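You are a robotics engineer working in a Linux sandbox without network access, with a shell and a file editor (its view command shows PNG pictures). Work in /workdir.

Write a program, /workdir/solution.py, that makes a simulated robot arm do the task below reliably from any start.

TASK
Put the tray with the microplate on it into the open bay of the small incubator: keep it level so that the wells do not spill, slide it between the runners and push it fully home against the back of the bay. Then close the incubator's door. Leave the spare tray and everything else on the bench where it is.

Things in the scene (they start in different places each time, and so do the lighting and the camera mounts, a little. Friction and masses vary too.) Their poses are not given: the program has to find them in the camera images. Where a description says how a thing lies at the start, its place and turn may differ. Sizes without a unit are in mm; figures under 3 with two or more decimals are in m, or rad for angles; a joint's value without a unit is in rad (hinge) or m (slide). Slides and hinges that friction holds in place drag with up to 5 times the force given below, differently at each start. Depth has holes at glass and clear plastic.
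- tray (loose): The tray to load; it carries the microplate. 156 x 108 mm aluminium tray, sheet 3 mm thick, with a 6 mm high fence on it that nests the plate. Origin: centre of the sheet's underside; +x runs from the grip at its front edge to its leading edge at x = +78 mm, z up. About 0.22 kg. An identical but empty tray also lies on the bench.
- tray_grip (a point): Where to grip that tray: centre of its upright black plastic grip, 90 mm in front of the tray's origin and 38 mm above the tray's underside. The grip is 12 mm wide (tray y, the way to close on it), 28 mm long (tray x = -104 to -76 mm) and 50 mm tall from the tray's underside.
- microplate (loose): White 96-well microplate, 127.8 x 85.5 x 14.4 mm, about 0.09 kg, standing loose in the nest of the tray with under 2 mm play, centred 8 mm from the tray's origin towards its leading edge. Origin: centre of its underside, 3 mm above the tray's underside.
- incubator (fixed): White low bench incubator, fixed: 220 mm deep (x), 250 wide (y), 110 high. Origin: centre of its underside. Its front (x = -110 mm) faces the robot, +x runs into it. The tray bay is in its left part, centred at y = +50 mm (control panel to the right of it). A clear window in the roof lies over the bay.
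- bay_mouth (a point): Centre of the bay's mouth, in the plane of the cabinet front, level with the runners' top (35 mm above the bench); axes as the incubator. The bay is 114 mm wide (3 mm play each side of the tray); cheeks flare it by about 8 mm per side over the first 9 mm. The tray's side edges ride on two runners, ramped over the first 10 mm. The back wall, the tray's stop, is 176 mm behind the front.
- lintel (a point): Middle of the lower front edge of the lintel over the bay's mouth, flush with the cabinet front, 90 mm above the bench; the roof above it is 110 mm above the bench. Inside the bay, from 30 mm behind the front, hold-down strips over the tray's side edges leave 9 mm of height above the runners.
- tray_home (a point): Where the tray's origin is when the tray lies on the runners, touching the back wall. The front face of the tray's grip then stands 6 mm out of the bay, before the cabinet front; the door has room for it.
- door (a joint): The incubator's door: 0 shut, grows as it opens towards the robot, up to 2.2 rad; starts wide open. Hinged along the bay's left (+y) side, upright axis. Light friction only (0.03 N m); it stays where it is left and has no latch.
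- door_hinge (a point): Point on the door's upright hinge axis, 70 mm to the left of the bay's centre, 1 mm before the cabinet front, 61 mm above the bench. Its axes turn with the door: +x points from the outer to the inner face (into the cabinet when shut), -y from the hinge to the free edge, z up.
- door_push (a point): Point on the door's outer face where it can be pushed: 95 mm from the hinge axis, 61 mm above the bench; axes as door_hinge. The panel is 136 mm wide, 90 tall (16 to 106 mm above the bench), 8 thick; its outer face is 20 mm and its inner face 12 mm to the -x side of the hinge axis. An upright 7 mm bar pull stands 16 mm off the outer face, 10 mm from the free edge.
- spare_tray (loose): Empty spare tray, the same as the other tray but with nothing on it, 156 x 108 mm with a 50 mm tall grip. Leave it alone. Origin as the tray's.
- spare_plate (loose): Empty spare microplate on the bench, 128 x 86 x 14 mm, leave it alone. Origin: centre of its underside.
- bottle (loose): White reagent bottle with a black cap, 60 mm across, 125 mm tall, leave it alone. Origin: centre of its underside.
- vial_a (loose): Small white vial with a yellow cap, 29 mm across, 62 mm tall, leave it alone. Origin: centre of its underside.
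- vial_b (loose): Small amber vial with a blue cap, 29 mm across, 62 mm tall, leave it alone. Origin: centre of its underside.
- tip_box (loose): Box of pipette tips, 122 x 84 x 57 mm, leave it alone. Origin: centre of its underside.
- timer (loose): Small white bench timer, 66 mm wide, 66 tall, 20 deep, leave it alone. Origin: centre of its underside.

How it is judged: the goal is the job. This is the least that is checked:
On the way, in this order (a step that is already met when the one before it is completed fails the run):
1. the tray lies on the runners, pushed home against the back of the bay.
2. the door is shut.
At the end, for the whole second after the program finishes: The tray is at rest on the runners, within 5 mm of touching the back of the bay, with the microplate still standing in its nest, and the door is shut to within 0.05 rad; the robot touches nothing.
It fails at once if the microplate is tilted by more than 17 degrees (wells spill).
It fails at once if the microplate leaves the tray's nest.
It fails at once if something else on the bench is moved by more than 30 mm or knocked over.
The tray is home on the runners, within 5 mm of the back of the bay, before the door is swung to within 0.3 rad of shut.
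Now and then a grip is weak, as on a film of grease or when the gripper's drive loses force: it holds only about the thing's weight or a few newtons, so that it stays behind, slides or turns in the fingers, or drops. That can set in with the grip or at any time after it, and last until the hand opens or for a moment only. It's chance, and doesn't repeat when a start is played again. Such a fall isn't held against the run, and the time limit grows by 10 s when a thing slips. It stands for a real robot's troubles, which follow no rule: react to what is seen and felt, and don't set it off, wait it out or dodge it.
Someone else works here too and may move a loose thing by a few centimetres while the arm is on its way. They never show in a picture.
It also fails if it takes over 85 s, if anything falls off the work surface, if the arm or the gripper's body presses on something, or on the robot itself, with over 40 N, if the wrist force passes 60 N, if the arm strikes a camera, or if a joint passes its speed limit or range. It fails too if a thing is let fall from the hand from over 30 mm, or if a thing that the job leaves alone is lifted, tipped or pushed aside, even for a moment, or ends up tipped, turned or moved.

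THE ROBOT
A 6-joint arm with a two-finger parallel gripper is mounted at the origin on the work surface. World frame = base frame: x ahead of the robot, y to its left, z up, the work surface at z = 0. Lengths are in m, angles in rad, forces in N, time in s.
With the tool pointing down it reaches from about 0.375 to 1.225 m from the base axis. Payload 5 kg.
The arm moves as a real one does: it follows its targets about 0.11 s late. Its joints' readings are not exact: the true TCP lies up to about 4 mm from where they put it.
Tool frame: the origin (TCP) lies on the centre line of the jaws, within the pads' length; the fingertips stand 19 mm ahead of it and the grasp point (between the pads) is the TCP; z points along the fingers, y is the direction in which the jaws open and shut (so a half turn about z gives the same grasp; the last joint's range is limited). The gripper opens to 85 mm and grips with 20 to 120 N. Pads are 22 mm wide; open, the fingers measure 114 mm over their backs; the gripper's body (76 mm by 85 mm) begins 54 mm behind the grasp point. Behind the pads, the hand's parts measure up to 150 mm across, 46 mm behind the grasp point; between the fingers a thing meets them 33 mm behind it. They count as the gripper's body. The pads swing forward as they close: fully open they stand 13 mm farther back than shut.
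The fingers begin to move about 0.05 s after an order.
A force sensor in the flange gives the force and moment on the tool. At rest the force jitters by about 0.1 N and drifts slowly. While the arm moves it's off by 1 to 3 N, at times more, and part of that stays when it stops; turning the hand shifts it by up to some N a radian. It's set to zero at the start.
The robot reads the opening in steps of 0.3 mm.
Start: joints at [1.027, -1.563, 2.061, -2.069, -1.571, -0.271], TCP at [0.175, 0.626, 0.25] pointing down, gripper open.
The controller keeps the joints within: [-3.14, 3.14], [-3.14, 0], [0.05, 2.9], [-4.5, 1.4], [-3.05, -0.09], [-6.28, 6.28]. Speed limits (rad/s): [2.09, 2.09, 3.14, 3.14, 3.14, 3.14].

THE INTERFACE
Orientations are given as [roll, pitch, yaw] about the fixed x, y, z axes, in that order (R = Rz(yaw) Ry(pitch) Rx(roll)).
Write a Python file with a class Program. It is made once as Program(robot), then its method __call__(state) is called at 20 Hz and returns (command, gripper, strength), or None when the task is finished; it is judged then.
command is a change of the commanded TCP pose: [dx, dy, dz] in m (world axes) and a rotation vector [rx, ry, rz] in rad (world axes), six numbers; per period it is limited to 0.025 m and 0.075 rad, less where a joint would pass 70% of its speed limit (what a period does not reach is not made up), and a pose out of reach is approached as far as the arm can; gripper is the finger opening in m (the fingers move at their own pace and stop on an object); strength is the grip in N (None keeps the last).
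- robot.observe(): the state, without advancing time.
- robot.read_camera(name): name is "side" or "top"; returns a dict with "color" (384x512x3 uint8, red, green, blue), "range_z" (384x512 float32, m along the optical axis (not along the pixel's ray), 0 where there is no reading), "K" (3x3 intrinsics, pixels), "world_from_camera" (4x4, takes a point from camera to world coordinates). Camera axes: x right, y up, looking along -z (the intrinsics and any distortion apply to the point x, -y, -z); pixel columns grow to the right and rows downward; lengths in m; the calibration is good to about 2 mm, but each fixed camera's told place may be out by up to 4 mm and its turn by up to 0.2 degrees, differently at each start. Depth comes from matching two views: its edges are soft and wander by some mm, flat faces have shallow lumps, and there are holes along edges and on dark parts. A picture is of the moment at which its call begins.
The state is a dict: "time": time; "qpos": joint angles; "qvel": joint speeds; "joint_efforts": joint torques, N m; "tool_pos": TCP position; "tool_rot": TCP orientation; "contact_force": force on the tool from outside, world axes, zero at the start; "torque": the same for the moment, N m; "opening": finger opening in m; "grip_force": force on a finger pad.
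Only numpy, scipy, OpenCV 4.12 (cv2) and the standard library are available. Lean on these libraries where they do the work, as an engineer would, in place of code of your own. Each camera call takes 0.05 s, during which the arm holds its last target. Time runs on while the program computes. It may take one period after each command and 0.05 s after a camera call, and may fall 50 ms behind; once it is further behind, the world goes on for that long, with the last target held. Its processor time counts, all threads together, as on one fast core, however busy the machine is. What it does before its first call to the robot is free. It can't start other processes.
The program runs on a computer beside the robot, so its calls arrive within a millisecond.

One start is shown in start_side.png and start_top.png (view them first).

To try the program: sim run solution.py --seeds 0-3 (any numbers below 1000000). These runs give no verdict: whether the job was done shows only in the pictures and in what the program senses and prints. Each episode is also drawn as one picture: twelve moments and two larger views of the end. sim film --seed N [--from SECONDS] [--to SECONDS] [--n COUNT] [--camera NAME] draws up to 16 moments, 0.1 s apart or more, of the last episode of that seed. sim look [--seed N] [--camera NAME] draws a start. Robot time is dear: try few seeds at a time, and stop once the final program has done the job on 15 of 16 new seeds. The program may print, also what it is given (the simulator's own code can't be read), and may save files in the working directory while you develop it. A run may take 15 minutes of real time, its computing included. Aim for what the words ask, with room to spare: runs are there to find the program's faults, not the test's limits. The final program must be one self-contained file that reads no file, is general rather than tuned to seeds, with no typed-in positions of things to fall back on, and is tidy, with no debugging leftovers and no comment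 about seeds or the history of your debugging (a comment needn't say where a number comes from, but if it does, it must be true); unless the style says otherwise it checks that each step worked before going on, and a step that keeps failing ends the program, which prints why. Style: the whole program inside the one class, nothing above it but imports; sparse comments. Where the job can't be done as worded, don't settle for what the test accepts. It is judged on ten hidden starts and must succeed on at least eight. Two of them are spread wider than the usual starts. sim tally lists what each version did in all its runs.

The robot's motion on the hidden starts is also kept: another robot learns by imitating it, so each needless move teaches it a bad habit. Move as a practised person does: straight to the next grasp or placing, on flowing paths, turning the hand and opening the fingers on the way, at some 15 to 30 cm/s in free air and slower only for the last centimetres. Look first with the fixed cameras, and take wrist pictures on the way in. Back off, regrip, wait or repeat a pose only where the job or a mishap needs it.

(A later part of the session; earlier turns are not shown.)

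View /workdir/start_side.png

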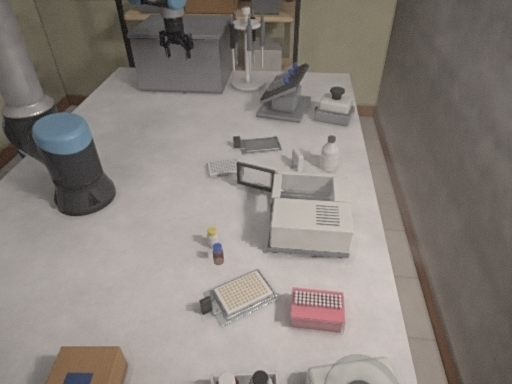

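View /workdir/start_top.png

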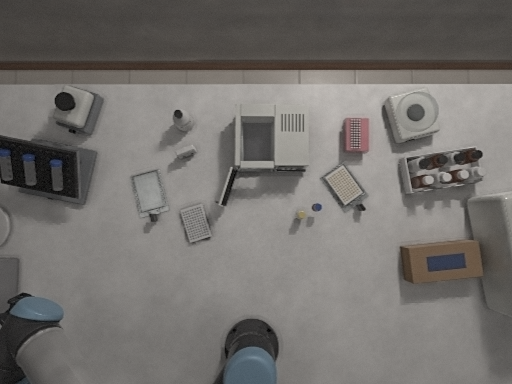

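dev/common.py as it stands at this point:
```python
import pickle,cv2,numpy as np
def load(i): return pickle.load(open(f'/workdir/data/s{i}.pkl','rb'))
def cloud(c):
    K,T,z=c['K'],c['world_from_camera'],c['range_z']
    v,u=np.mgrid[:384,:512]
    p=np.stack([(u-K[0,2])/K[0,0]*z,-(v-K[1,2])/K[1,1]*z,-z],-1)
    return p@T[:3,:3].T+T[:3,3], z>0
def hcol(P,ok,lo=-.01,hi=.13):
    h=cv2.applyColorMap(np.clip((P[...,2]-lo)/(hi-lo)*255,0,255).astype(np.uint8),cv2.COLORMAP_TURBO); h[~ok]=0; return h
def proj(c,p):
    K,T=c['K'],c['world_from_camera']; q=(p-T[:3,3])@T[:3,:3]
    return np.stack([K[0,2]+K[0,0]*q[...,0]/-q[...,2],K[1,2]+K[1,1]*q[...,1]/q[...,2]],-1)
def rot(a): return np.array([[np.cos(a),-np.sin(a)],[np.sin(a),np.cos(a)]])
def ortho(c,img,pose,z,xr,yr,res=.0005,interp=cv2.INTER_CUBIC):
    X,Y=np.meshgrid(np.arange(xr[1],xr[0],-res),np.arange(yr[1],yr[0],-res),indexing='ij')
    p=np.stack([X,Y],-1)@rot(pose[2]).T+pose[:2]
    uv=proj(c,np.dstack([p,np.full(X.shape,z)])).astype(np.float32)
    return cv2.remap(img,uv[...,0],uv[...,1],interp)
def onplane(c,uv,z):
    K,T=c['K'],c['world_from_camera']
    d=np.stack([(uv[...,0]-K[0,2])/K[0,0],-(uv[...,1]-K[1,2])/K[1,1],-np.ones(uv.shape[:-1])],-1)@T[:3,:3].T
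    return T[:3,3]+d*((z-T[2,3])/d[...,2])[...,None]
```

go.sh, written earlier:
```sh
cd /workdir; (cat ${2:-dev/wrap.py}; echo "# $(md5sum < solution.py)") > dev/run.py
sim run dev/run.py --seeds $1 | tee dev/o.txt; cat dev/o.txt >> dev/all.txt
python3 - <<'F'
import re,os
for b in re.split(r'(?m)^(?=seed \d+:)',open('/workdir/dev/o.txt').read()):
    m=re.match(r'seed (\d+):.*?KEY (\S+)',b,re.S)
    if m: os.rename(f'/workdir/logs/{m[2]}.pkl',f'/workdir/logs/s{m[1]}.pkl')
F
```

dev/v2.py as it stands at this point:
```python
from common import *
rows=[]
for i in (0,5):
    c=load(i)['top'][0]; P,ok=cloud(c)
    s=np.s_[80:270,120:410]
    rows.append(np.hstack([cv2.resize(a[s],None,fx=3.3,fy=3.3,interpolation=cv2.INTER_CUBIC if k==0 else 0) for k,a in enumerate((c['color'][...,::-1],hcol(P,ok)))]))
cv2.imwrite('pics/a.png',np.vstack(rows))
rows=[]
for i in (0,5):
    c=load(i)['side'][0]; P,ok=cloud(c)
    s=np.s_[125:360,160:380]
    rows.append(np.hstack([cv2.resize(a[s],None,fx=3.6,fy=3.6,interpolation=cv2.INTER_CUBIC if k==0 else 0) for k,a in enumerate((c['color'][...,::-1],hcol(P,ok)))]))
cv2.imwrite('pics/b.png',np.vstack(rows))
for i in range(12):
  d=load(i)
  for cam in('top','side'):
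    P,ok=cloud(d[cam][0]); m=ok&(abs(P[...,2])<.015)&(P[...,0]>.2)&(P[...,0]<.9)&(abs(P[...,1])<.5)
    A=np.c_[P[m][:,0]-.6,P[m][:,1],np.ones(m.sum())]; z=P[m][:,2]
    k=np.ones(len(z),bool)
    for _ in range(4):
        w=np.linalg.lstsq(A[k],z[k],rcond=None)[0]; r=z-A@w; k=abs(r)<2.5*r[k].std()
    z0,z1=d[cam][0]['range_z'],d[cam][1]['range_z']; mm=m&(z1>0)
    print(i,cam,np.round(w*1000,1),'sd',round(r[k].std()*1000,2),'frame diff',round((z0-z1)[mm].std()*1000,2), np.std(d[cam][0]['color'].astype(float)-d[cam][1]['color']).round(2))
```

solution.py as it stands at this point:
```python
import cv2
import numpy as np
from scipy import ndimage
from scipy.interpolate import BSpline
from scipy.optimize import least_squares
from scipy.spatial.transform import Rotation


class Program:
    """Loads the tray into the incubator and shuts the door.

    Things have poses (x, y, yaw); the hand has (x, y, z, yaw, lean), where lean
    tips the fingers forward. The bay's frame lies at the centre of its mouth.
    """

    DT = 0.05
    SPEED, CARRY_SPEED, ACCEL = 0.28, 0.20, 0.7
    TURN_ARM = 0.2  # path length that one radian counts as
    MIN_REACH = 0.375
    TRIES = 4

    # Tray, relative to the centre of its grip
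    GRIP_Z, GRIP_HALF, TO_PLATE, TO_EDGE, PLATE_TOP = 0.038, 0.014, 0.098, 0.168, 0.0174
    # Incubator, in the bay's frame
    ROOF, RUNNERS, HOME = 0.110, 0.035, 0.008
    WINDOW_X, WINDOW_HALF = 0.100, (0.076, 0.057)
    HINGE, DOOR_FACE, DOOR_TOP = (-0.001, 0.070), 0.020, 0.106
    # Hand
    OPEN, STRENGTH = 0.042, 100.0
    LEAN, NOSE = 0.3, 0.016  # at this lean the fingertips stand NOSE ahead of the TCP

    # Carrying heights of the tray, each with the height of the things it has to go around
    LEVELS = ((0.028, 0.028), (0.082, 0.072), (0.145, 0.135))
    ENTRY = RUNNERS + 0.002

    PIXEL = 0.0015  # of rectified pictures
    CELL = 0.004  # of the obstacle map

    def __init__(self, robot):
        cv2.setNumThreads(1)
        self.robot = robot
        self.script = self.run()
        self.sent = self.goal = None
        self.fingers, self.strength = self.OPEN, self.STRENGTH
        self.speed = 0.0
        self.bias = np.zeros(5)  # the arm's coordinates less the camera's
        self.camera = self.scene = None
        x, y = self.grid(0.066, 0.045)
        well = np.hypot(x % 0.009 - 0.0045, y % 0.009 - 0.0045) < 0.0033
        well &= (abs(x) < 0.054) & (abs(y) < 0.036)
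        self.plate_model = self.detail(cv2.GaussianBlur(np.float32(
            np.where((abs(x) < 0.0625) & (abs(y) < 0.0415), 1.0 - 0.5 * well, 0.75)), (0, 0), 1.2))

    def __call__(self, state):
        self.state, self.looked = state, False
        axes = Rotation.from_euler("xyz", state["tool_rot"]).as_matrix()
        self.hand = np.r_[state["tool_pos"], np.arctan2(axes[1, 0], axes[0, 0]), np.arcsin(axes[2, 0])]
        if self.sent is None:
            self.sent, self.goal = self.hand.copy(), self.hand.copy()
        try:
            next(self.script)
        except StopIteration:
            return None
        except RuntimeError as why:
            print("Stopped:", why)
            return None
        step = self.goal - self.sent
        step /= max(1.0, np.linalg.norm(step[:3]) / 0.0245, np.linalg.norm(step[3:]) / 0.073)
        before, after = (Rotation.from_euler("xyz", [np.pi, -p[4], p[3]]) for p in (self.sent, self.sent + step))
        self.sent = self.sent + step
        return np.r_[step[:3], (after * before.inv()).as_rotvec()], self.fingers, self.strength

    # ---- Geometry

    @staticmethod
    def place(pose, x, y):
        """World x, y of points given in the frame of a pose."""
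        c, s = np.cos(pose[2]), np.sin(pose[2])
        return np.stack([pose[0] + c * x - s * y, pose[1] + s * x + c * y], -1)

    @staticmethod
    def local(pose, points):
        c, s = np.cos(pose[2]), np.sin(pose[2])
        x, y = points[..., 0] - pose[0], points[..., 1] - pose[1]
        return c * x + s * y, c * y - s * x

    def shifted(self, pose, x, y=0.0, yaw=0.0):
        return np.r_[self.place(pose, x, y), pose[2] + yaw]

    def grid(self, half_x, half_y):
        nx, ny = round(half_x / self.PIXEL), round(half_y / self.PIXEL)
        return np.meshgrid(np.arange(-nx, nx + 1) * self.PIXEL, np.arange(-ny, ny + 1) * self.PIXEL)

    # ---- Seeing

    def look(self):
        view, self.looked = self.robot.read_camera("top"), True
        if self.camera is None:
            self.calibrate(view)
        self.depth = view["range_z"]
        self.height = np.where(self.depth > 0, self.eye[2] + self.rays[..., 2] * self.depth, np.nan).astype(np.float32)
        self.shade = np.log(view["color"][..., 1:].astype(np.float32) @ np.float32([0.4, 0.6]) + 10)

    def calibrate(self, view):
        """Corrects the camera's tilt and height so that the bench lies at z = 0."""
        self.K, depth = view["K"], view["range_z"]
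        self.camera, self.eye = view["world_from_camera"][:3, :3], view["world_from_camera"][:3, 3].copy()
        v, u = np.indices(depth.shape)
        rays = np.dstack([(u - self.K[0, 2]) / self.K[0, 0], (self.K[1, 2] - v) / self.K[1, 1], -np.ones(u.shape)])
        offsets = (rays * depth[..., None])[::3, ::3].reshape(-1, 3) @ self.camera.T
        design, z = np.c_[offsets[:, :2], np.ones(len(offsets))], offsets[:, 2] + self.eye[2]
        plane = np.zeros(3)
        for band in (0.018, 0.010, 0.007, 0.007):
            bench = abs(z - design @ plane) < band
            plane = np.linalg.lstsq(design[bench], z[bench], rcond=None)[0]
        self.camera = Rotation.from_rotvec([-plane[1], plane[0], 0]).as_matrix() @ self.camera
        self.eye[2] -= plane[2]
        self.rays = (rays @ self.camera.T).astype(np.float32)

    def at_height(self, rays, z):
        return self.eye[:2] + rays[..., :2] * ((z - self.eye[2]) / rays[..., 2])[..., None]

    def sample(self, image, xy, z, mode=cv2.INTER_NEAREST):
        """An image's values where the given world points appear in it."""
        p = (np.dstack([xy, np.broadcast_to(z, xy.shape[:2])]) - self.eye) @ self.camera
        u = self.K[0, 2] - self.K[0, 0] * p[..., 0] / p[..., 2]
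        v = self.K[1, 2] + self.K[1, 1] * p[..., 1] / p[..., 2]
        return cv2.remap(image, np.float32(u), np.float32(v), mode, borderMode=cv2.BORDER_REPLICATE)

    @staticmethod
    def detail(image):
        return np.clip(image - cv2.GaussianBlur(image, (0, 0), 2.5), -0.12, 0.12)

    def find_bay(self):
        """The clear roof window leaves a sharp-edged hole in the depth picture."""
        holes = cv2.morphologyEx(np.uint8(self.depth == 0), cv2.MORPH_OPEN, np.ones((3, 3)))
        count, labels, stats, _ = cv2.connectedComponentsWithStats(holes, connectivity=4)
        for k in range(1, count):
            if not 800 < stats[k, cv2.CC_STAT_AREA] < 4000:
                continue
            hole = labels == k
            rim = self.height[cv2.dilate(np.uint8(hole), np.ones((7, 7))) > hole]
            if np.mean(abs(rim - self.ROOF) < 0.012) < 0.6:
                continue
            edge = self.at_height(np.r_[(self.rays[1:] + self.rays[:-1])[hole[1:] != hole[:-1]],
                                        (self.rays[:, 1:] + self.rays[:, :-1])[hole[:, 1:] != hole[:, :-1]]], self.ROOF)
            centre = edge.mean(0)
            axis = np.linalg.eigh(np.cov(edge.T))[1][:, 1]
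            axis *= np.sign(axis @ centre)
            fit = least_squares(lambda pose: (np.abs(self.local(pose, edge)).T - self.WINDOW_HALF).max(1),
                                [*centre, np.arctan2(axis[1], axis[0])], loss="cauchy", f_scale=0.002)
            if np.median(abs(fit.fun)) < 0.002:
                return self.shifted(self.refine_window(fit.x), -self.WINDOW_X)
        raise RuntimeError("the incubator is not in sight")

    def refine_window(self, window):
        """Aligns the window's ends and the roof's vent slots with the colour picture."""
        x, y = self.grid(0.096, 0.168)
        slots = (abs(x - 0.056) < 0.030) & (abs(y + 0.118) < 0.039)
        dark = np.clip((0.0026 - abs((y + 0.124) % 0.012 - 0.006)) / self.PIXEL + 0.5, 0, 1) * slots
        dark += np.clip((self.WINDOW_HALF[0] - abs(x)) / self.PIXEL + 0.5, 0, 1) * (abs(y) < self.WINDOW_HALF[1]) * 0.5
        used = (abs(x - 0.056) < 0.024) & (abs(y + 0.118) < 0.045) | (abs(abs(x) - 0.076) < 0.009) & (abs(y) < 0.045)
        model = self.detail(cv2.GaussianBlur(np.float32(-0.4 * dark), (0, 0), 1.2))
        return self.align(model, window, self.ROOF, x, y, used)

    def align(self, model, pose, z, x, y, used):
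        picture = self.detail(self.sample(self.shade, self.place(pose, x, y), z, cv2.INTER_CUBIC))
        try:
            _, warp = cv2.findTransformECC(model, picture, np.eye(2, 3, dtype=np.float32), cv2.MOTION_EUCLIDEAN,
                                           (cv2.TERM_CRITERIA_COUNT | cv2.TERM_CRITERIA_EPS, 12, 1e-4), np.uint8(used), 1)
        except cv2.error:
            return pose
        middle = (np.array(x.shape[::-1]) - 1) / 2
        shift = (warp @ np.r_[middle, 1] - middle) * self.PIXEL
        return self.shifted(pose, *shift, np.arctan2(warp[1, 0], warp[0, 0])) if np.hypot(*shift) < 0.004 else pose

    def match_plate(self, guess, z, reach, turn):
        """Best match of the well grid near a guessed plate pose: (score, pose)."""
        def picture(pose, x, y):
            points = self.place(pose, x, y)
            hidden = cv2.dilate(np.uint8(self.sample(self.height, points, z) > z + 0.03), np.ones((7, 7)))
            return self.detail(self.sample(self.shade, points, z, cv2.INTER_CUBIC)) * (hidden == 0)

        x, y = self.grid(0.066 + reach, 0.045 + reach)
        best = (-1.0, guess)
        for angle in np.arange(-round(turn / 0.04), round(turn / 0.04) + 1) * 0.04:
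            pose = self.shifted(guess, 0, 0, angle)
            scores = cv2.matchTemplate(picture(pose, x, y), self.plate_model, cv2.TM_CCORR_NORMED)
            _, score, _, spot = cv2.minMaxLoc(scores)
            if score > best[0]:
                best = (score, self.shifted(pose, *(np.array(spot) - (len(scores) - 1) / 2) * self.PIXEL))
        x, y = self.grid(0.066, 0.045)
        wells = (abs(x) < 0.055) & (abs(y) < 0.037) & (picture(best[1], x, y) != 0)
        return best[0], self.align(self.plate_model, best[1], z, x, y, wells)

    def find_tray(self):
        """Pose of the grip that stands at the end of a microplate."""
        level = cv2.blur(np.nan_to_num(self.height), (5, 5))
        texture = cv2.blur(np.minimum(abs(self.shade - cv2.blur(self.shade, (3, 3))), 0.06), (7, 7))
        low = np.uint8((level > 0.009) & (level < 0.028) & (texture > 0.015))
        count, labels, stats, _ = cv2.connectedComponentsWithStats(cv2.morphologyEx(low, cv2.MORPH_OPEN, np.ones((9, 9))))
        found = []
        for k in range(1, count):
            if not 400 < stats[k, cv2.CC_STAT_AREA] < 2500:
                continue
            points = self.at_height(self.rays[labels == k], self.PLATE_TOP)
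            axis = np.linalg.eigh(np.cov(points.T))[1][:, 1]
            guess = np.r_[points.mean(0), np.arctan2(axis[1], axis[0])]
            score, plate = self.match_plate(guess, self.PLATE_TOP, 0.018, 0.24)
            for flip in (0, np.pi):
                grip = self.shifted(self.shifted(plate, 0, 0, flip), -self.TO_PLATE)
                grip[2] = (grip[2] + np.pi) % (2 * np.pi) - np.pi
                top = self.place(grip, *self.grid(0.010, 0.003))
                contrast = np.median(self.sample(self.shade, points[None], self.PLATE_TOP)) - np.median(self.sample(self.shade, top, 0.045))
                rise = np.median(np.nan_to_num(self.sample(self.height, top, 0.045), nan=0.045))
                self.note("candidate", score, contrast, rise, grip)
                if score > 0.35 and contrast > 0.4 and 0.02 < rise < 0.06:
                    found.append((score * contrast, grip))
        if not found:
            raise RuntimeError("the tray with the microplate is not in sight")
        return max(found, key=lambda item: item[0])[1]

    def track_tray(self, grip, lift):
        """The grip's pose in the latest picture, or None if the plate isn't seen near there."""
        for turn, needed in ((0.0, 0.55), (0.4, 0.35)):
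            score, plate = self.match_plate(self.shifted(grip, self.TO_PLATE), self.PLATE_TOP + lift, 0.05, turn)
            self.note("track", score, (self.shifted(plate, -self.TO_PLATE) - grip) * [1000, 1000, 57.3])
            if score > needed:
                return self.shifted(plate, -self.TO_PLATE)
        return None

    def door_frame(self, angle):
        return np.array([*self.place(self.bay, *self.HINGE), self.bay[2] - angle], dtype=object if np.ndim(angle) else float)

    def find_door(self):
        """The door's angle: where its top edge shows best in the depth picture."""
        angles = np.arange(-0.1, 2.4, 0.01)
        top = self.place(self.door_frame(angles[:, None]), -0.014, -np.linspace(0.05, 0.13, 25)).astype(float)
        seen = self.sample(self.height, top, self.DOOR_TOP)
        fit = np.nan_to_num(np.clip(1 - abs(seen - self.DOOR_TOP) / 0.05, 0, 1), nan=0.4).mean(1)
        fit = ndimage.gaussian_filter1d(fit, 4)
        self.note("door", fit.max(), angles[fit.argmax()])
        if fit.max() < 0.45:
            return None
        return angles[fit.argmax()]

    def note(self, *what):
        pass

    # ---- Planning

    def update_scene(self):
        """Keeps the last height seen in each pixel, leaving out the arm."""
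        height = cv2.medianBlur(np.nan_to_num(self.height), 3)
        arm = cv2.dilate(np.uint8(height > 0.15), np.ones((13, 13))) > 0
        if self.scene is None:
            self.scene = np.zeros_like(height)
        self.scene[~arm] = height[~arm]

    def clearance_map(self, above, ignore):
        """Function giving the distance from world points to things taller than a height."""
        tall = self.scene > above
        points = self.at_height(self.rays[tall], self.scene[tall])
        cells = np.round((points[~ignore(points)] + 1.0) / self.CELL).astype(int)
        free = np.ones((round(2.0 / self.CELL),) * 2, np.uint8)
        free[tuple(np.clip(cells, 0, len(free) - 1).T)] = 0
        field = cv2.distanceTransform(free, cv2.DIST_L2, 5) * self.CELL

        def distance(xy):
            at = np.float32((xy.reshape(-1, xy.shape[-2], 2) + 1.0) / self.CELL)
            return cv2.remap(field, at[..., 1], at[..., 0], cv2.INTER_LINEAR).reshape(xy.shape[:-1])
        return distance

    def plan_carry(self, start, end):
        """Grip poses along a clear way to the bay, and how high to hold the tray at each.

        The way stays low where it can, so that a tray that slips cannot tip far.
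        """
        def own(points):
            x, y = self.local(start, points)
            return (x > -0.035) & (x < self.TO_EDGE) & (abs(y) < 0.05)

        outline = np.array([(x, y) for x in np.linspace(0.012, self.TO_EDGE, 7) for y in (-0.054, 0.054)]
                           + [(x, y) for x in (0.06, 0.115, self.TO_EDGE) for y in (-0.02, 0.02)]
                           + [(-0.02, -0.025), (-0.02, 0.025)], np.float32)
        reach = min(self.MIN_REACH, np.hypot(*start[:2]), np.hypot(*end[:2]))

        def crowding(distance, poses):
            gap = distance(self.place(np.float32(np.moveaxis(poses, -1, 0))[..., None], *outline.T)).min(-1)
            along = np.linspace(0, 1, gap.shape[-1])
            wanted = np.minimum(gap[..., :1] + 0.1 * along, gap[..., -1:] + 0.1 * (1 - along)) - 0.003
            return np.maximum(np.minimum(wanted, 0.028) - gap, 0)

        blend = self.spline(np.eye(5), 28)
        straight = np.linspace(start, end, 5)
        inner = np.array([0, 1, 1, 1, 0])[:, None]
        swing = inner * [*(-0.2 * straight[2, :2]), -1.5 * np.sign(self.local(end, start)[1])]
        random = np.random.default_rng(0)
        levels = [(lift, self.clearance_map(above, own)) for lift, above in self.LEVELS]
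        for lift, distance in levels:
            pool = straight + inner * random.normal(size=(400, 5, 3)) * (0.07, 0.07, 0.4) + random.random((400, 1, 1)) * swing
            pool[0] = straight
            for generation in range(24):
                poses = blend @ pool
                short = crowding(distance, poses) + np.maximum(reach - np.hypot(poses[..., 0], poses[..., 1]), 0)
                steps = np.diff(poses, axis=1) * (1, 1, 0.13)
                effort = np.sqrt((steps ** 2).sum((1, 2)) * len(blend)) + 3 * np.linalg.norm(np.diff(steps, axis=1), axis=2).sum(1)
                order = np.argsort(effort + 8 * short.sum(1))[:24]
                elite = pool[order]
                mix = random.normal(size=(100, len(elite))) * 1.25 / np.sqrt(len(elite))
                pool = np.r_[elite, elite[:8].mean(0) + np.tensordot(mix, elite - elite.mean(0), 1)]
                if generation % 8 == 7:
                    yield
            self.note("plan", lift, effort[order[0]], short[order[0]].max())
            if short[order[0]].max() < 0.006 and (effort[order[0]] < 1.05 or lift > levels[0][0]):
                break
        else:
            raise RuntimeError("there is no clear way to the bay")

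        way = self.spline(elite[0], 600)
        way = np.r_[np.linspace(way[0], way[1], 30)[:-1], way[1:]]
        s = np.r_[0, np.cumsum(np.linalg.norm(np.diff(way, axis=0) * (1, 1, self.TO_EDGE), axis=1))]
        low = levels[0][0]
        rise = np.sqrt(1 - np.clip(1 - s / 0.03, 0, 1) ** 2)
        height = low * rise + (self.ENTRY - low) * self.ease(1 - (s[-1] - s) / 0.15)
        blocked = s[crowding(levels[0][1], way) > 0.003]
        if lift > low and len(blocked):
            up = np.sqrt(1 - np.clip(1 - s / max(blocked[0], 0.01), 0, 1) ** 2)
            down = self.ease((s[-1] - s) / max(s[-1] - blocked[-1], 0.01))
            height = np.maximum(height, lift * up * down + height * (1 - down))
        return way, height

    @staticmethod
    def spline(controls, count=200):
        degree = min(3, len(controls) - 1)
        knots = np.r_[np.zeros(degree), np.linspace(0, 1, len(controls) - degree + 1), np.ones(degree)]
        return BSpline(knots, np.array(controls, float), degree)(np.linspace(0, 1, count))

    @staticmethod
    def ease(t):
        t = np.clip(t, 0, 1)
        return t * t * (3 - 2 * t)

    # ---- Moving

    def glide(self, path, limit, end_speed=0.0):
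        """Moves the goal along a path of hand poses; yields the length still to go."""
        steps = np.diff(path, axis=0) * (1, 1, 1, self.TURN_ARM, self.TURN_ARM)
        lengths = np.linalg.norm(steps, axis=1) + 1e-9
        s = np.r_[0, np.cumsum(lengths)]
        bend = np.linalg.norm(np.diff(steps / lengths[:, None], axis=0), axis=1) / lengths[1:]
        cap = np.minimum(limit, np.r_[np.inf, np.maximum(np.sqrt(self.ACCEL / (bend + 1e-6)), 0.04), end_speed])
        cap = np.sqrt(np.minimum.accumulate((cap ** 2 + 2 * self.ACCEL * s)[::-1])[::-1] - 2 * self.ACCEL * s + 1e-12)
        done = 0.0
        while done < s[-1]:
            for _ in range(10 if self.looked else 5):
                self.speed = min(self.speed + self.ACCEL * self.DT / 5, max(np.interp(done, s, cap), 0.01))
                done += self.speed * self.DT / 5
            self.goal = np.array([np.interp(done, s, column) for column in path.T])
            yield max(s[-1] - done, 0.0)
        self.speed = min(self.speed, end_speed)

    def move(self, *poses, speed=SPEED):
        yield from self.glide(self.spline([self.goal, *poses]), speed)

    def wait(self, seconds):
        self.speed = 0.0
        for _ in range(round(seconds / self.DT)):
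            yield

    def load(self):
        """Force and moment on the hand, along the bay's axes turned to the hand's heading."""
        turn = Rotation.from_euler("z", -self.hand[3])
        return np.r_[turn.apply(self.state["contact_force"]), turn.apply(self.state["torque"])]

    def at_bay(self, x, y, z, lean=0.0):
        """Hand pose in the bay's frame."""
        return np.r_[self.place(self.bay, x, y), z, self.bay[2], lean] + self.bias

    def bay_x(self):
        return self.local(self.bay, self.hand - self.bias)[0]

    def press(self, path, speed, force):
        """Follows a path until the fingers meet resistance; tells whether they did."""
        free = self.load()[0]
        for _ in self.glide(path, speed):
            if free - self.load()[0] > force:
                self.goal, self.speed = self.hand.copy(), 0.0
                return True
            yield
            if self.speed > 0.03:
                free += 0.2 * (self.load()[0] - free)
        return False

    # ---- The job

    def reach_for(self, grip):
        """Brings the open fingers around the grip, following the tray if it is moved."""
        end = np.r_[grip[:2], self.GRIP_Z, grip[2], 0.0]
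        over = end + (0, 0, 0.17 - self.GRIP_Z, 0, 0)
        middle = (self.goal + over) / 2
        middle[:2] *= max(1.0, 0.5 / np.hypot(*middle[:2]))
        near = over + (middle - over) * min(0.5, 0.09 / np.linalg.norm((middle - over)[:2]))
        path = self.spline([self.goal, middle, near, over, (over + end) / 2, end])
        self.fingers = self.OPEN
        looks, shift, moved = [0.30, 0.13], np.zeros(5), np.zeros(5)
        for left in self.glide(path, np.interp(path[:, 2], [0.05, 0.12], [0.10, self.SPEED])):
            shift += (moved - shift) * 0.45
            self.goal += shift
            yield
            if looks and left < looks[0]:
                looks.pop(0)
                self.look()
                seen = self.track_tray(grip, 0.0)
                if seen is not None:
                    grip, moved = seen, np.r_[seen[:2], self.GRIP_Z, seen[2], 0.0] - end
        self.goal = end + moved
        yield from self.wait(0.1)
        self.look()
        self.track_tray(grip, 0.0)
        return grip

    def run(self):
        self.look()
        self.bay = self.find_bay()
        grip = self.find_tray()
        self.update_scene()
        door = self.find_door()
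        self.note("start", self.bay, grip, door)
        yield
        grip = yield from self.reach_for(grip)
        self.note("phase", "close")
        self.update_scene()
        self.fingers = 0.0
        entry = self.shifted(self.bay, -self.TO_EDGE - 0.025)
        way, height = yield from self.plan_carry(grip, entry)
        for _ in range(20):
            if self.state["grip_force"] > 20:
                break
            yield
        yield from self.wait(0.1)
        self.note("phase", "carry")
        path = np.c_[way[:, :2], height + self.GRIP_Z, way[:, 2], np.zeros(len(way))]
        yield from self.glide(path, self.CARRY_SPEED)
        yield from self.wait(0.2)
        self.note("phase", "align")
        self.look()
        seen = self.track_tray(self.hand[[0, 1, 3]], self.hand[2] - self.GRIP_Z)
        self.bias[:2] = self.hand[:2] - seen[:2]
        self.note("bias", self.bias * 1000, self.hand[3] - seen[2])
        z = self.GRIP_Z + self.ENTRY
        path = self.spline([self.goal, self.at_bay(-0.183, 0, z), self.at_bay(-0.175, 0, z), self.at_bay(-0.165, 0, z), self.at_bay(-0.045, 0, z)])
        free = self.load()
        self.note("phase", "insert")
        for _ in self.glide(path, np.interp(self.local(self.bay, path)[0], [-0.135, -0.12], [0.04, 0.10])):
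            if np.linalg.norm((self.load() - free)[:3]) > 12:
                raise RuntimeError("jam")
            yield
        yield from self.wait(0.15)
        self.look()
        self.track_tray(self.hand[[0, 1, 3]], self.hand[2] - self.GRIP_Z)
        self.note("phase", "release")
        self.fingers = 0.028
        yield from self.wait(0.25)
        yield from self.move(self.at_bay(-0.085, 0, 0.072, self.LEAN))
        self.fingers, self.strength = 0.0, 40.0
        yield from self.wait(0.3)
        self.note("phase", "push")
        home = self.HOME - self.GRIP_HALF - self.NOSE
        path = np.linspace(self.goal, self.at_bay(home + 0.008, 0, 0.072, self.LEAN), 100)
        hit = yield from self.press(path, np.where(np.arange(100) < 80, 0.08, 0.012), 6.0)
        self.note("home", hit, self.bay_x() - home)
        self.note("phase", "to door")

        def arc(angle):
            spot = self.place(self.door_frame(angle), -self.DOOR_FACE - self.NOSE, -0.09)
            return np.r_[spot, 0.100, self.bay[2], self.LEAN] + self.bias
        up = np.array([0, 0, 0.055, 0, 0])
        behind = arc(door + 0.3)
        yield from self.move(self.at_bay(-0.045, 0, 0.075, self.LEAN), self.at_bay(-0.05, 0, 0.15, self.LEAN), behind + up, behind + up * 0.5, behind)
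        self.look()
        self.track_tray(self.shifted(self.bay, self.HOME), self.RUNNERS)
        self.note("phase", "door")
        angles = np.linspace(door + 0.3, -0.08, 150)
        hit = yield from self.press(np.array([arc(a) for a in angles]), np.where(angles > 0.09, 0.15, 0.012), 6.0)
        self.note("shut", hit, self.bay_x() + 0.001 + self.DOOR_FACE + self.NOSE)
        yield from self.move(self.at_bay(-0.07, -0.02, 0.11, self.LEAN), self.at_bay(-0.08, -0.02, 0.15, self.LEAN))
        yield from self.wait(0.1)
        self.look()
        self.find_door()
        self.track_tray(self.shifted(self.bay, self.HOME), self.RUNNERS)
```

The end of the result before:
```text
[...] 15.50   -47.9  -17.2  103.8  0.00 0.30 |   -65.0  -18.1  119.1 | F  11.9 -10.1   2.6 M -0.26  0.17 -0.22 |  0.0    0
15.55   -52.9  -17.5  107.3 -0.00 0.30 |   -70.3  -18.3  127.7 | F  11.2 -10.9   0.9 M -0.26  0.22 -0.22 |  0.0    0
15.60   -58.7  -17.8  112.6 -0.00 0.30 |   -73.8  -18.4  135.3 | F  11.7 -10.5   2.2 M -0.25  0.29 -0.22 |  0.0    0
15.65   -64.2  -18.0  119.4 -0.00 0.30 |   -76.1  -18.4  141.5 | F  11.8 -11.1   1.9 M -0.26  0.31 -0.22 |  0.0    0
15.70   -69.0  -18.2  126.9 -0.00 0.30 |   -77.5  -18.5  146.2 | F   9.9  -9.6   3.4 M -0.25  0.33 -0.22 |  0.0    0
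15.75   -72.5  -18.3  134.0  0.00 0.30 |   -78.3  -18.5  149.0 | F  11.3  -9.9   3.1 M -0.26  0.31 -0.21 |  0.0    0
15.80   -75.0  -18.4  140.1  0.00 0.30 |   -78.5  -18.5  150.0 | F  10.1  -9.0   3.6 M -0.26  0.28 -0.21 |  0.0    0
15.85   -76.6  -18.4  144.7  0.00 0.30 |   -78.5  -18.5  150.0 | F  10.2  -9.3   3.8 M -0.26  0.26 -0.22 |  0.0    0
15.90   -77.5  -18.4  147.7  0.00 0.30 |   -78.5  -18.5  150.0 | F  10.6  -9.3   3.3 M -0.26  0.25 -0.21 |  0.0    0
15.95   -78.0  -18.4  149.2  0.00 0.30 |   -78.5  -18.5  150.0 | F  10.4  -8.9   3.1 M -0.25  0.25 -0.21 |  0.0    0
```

```bash
cd /workdir; python3 - <<'E'
s=open('solution.py').read()
s=s.replace("LEAN, NOSE = 0.3, 0.016","LEAN, NOSE = 0.3, 0.019")
s=s.replace("np.where(np.arange(100) < 80, 0.08, 0.012)","np.where(self.local(self.bay, path - self.bias)[0] < home - 0.011, 0.08, 0.014)")
s=s.replace("np.where(angles > 0.09, 0.15, 0.012)","np.where(angles > 0.13, 0.15, 0.014)")
open('solution.py','w').write(s)
E
bash dev/go.sh 1,5,7,9
```

```text
seed 1: ran (19.2 s)
  peaks (forces smoothed over 0.04 s; joint_speed as a share of its limit): {'wrist_N': 29.23, 'joint_speed': 0.34}
  printed:
    0.00 door 0.7695 1.88
    0.00 start [0.6098 0.0249 0.1807] [ 0.4878  0.2675 -0.0372] 1.88
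    1.60 track 0.7242 [-0.0392  0.0683 -0.015 ]
    2.25 track 0.7143 [ 0.1379  0.1281 -0.0433]
    3.20 track 0.6744 [ 0.0045  0.0191 -0.0767]
    3.20 phase close
    3.40 plan 0.028 0.9907 0.0098
    3.55 plan 0.082 0.9062 0.014
    3.70 plan 0.145 0.2927 0.0
    3.80 phase carry
    7.05 phase align
    7.05 track 0.6066 [-1.7872 -1.6654 -0.0295]
    7.05 bias [1.7872 1.6654 0.     0.     0.    ] 0.0005
    7.05 phase insert
    9.80 track 0.4101 [-1.0084 -1.6228 -0.0346]
    9.80 track 0.4101 [-1.0084 -1.6228 -0.0346]
    9.80 phase release
    11.05 phase push
    12.85 home True 0.003
    12.85 phase to door
    14.35 track 0.6863 [ 0.5562 -0.8488 -0.3534]
    14.35 phase door
    17.10 shut True 0.0033
    17.85 door 0.8772 -0.01
    17.85 track 0.6883 [ 0.6965 -0.8951 -0.3331]
    KEY 0.41990
seed 5: ran (20.9 s)
  peaks (forces smoothed over 0.04 s; joint_speed as a share of its limit): {'wrist_N': 7.74, 'joint_speed': 0.39}
  printed:
    0.00 door 0.6817 1.73
    0.00 start [ 0.6361  0.0392 -0.0904] [ 0.4129 -0.3352 -0.4783] 1.73
    3.50 track 0.7322 [-0.2174 -0.1428  0.1504]
    4.15 track 0.6752 [-0.0704 -0.3857  0.0901]
    5.10 track 0.6884 [ 0.1456  0.2751 -0.123 ]
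    5.10 phase close
    5.30 plan 0.028 0.7815 0.0146
    5.45 plan 0.082 0.5548 0.0034
    5.55 phase carry
    8.40 phase align
    8.40 track 0.6484 [ 2.4754 -1.6673 -0.8372]
    8.40 bias [-2.4754  1.6673  0.      0.      0.    ] 0.0146
    8.40 phase insert
    11.10 track 0.433 [ 1.5503 -2.6728 -0.6275]
    11.10 track 0.433 [ 1.5503 -2.6728 -0.6275]
    11.10 phase release
    12.35 phase push
    14.40 home False 0.0068
    14.40 phase to door
    15.90 track 0.6745 [-0.3647 -1.7587 -0.6575]
    15.90 phase door
    18.80 shut False 0.0067
    19.55 door 0.8954 -0.0
    19.55 track 0.6757 [-0.34   -1.5269 -0.8029]
    KEY 0.42881
seed 7: ran (18.95 s)
  peaks (forces smoothed over 0.04 s; joint_speed as a share of its limit): {'wrist_N': 6.97, 'joint_speed': 0.39}
  printed:
    0.00 door 0.7656 1.94
    0.00 start [ 0.6245  0.0502 -0.1085] [0.3413 0.3476 0.3463] 1.94
    1.00 track 0.7536 [-0.0884  0.0782 -0.0252]
    1.65 track 0.7504 [0.0105 0.033  0.0055]
    2.60 track 0.7332 [-0.0882  0.1087 -0.0656]
    2.60 phase close
    2.80 plan 0.028 0.6566 0.0057
    3.05 phase carry
    6.25 phase align
    6.25 track 0.6445 [ 0.0228 -3.7934 -0.2028]
    6.25 bias [-0.0228  3.7934  0.      0.      0.    ] 0.0035
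    6.25 phase insert
    9.00 track 0.4065 [-1.132  -3.973  -0.1313]
    9.00 track 0.4065 [-1.132  -3.973  -0.1313]
    9.00 phase release
    10.25 phase push
    12.30 home False 0.0068
    12.30 phase to door
    13.80 track 0.6673 [-3.0761 -0.0099 -0.2489]
    13.80 phase door
    16.85 shut False 0.0065
    17.60 door 0.8799 0.01
    17.60 track 0.6671 [-3.0635 -0.0099 -0.2818]
    KEY 0.41719
seed 9: ran (20.6 s)
  peaks (forces smoothed over 0.04 s; joint_speed as a share of its limit): {'wrist_N': 22.35, 'joint_speed': 0.34}
  printed:
    0.00 door 0.8 1.74
    0.00 start [ 0.6365 -0.0332  0.1075] [ 0.3985 -0.4417  0.2107] 1.74
    3.75 track 0.4017 [ 0.1772 -0.0789  0.1812]
    3.75 track 0.4017 [ 0.1772 -0.0789  0.1812]
    4.40 track 0.5978 [ 0.0424 -0.3058  0.0972]
    5.35 track 0.6901 [-0.2251  0.3201 -0.2433]
    5.35 phase close
    5.55 plan 0.028 1.1008 0.0199
    5.70 plan 0.082 0.399 0.0
    5.80 phase carry
    8.60 phase align
    8.60 track 0.5988 [ 3.3236 -1.6779  0.5451]
    8.60 bias [-3.3236  1.6779  0.      0.      0.    ] -0.0095
    8.60 phase insert
    11.30 track 0.3695 [ 3.8141 -3.2491  1.0719]
    11.30 track 0.3715 [ 3.6966 -2.9497  0.9167]
    11.30 phase release
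    12.55 phase push
    14.35 home True 0.0032
    14.35 phase to door
    15.80 track 0.5999 [-0.0315 -0.7548  0.0568]
    15.80 phase door
    18.50 shut True 0.0038
    19.25 door 0.899 -0.01
    19.25 track 0.6061 [-0.0322 -0.61   -0.007 ]
    KEY 0.42796
seed 1 drawn, picture: /workdir/pics/film_17_1.png
seed 5 drawn, picture: /workdir/pics/film_17_5.png
seed 7 drawn, picture: /workdir/pics/film_17_7.png
seed 9 drawn, picture: /workdir/pics/film_17_9.png
4 run
```

```bash
cd /workdir; cat > dev/t3.py <<'E'
from common import *
tiles=[]
for i in (1,5,7,9):
    d=pickle.load(open(f'logs/s{i}.pkl','rb'))
    for k in (1,3,5):
        c=d['pics'][k][2]; P,ok=cloud(c)
        tiles.append(c['color'][90:330,110:430,::-1]); tiles.append(hcol(P,ok,0,.2)[90:330,110:430])
cv2.imwrite('pics/a.png',np.vstack([np.hstack(tiles[i*6:i*6+6]) for i in range(4)]))
E
python3 dev/t3.py
cat > dev/plot.py <<'E'
import pickle,sys,numpy as np,cv2
rows=[]
for sd in sys.argv[1].split(','):
    d=pickle.load(open(f'/workdir/logs/s{sd}.pkl','rb')); L=d['log']
    t=np.array([r['time'] for r in L]); F=np.array([r['load'] for r in L]); H=np.array([r['hand'] for r in L])
    t0=[a for a,n in d['notes'] if n[0]=='phase' and n[1]=='close'][0]-.3; span=float(sys.argv[2]) if len(sys.argv)>2 else 8
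    im=np.full((330,1800,3),255,np.uint8); k=np.searchsorted(t,t0); X=(t-t0)/span*1800
    for y in range(15,330,50): cv2.line(im,(0,y),(1800,y),(225,)*3)
    for v,col in (((F[:,2]-F[k,2])*50/3,(255,0,0)),((F[:,4]-F[k,4])*200,(0,0,255)),((F[:,5]-F[k,5])*200,(0,160,0)),((F[:,1]-F[k,1])*50/3,(200,0,200)),((F[:,0]-F[k,0])*50/3,(0,180,230)),(H[:,2]*1000-38,(0,0,0))):
        cv2.polylines(im,[np.int32(np.c_[X,165-v])],False,col,1,cv2.LINE_AA)
    for a,n in d['notes']:
        if n[0]=='phase': x=int((a-t0)/span*1800); cv2.line(im,(x,0),(x,330),(150,)*3); cv2.putText(im,'%s %s %.2f'%(sd,n[1],a),(x+2,12),0,.45,(0,0,0))
    rows.append(im)
cv2.imwrite('/workdir/pics/b.png',np.vstack(rows))
E
python3 dev/plot.py 0,1,5,7,9
```

View /workdir/pics/a.png

View /workdir/pics/b.png

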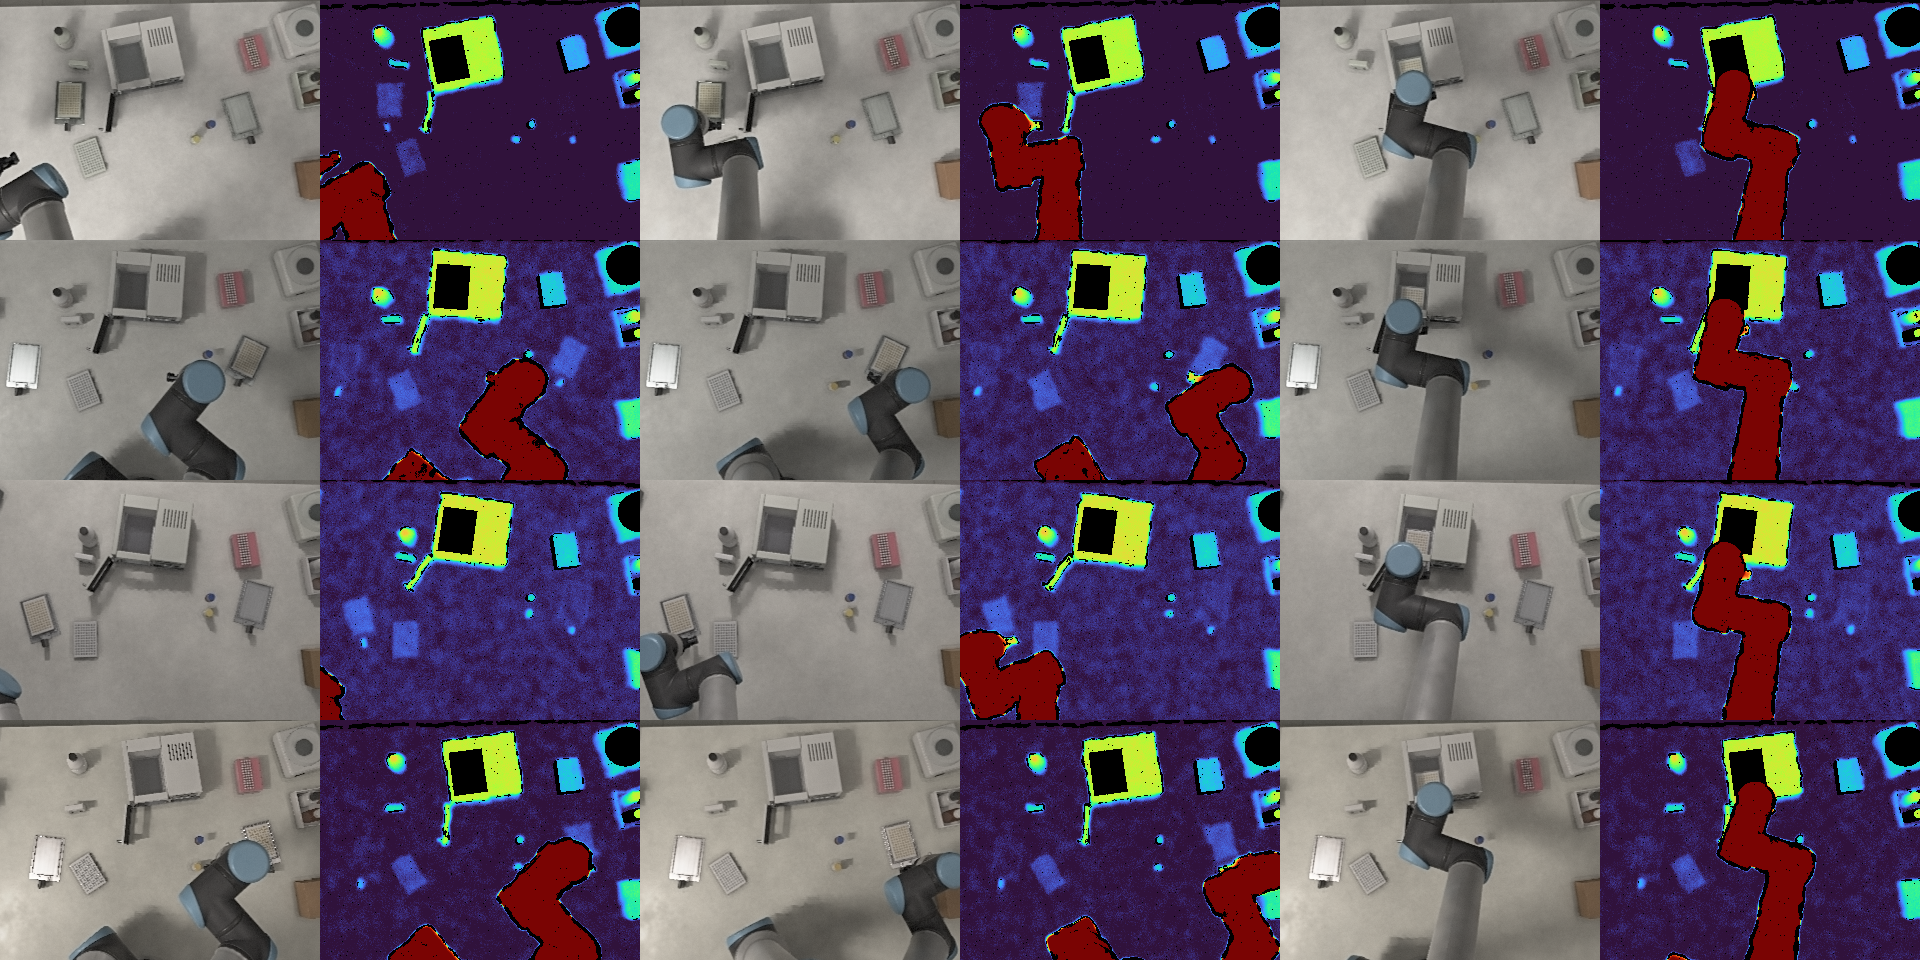

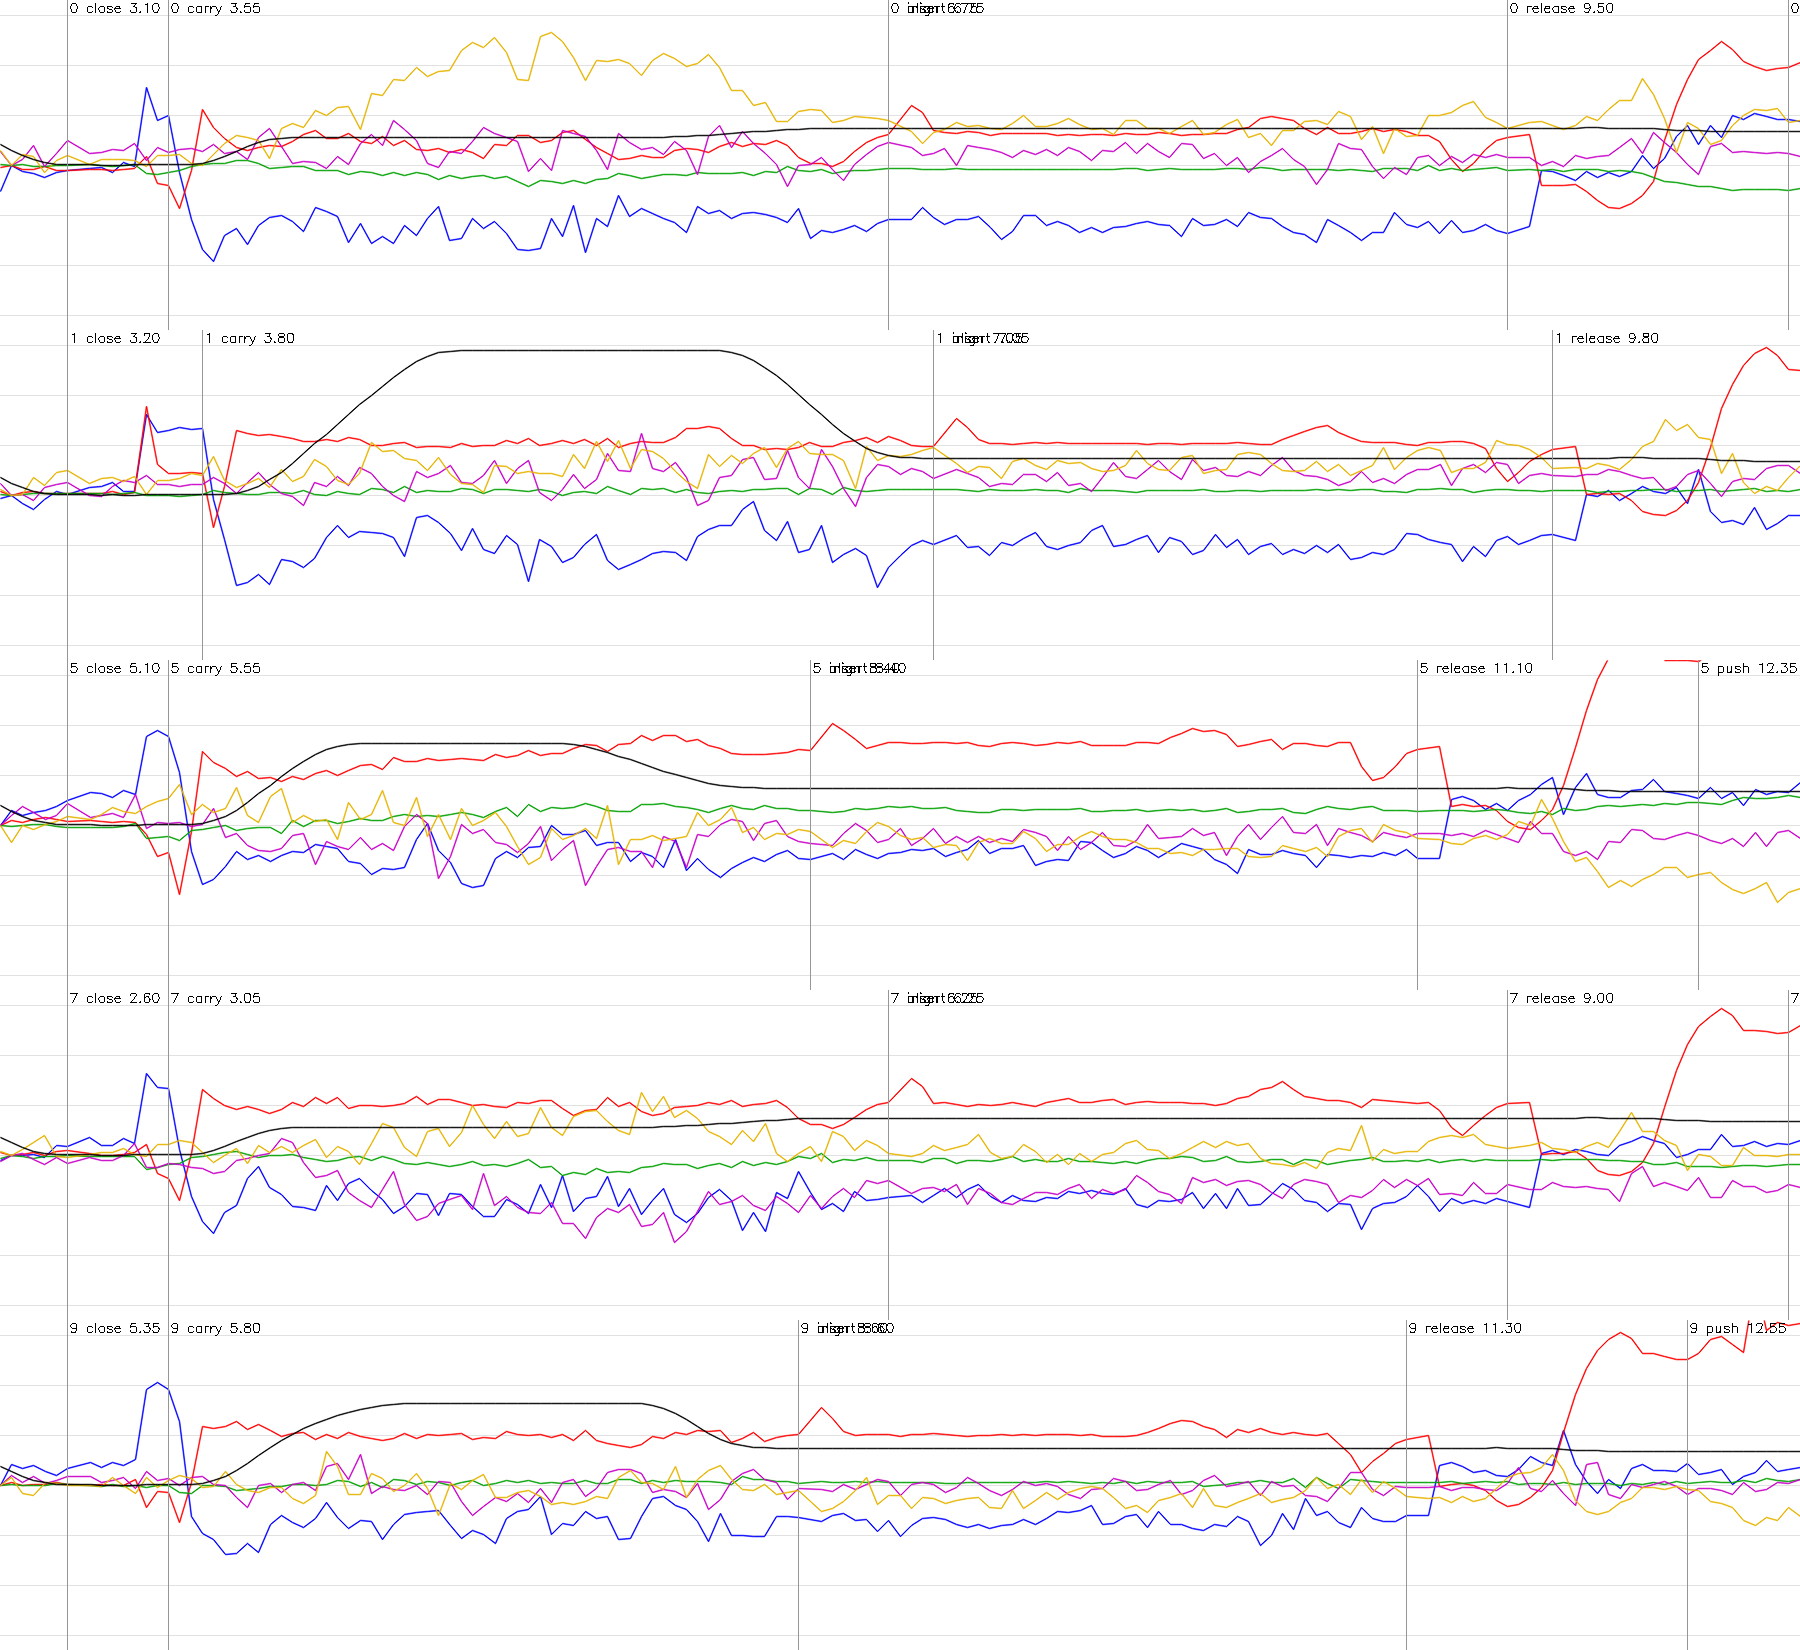

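```bash
cd /workdir; cat > dev/t4.py <<'E'
import sys; sys.path.insert(0,'/workdir')
from common import *
from scipy import ndimage as ni
np.set_printoptions(precision=3,suppress=True,linewidth=200)
for sd in (0,1,5,7,9):
    d=pickle.load(open(f'/workdir/logs/s{sd}.pkl','rb')); L=d['log']
    t=np.array([r['time'] for r in L]); F=np.array([r['load'] for r in L]); H=np.array([r['hand'] for r in L])
    ph={n[1]:a for a,n in d['notes'] if n[0]=='phase'}
    k=np.nonzero((t>ph['carry']+.25)&(t<ph['release']-.05))[0]
    v=np.diff(H,axis=0)/np.diff(t)[:,None]; a=np.zeros_like(H); a[1:-1]=np.diff(v,axis=0)/((t[2:]-t[:-2])/2)[:,None]
    ax=a[:,0]*np.cos(H[:,3])+a[:,1]*np.sin(H[:,3])
    for name,A in (('none',np.c_[np.ones(len(k)),H[k,3]-H[k[0],3]]),('c',np.c_[np.ones(len(k)),H[k,3]-H[k[0],3],ax[k],a[k,2]]),('causal',np.c_[np.ones(len(k)),H[k,3]-H[k[0],3],ax[k-1],a[k-1,2]])):
        w=np.linalg.lstsq(A,F[k,4],rcond=None)[0]; r=F[k,4]-A@w; print(sd,name,w,r.std().round(3),r.min().round(3))
    for j in (4,5):
        c=d['pics'][j][2]
from solution import Program
class R:
    def __init__(s,d): s.d=d
    def read_camera(s,n): return s.d['top'][0]
for i in range(12):
    p=Program(R(load(i))); p.look(); p.bay=p.find_bay(); a=p.find_door(); p.update_scene()
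    angles=np.arange(-.1,.5,.05); top = p.place(p.door_frame(angles[:, None]), -0.014, -np.linspace(0.05, 0.13, 25)).astype(float)
    seen=p.sample(p.height,top,.106); fit = np.nan_to_num(np.clip(1 - abs(seen - .106) / 0.05, 0, 1), nan=0.4).mean(1)
    m=(p.scene>.075); P=p.at_height(p.rays[m],p.scene[m]); x,y=p.local(p.bay,P); dx,dy=p.local(p.door_frame(a),P); k=(y>.1)&(y<.45)&(dx<-.05)&(x>-.2)
    spot=p.place(p.door_frame(a+.3),-.036,-.09); dd=np.linalg.norm(P[k]-spot,axis=1)
    print(i,round(a,2),fit[:6],'nearest tall',dd.min().round(3),np.array(p.local(p.bay,P[k][dd.argmin()])),np.array(p.local(p.bay,spot)))
E
python3 dev/t4.py
```

```text
0 none [-0.093  0.098] 0.055 -0.165
0 c [-0.009  0.339  0.327  0.062] 0.015 -0.048
0 causal [-0.016  0.321  0.302  0.008] 0.029 -0.091
1 none [ 0.294 -0.019] 0.039 -0.193
1 c [ 0.309 -0.122  0.33   0.028] 0.009 -0.021
1 causal [ 0.307 -0.109  0.279  0.032] 0.023 -0.095
5 none [-0.19   0.442] 0.042 -0.17
5 c [-0.149  0.329  0.329  0.031] 0.02 -0.059
5 causal [-0.156  0.346  0.304  0.01 ] 0.026 -0.074
7 none [0.269 0.009] 0.043 -0.154
7 c [0.297 0.051 0.303 0.069] 0.015 -0.04
7 causal [0.29  0.041 0.262 0.024] 0.026 -0.084
9 none [0.21  0.065] 0.038 -0.182
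9 c [ 0.194 -0.132  0.32   0.031] 0.014 -0.029
9 causal [ 0.193 -0.131  0.274  0.018] 0.024 -0.089
0 1.96 [0.209 0.016 0.016 0.016 0.    0.   ] nearest tall 0.148 [0.074 0.239] [-0.048  0.155]
1 1.88 [0.01 0.   0.   0.   0.   0.  ] nearest tall 0.273 [0.212 0.211] [-0.054  0.151]
2 1.98 [0.012 0.    0.    0.    0.    0.   ] nearest tall 0.186 [0.095 0.277] [-0.046  0.156]
3 1.92 [0.009 0.016 0.    0.016 0.    0.   ] nearest tall 0.272 [0.182 0.293] [-0.051  0.153]
4 1.85 [0. 0. 0. 0. 0. 0.] nearest tall 0.112 [0.041 0.203] [-0.057  0.149]
5 1.73 [0.155 0.    0.    0.    0.    0.   ] nearest tall 0.129 [0.036 0.221] [-0.066  0.142]
6 1.95 [0. 0. 0. 0. 0. 0.] nearest tall 0.207 [0.148 0.22 ] [-0.048  0.155]
7 1.94 [0.152 0.    0.    0.016 0.    0.   ] nearest tall 0.096 [0.047 0.165] [-0.049  0.154]
8 1.96 [0.048 0.    0.    0.    0.    0.   ] nearest tall 0.197 [0.149 0.138] [-0.048  0.155]
9 1.74 [0.042 0.032 0.    0.    0.    0.   ] nearest tall 0.237 [0.155 0.229] [-0.065  0.143]
10 1.8 [0.002 0.    0.    0.032 0.    0.   ] nearest tall 0.186 [0.102 0.237] [-0.061  0.147]
11 2.01 [0.144 0.013 0.    0.    0.    0.   ] nearest tall 0.162 [0.099 0.235] [-0.043  0.157]
```

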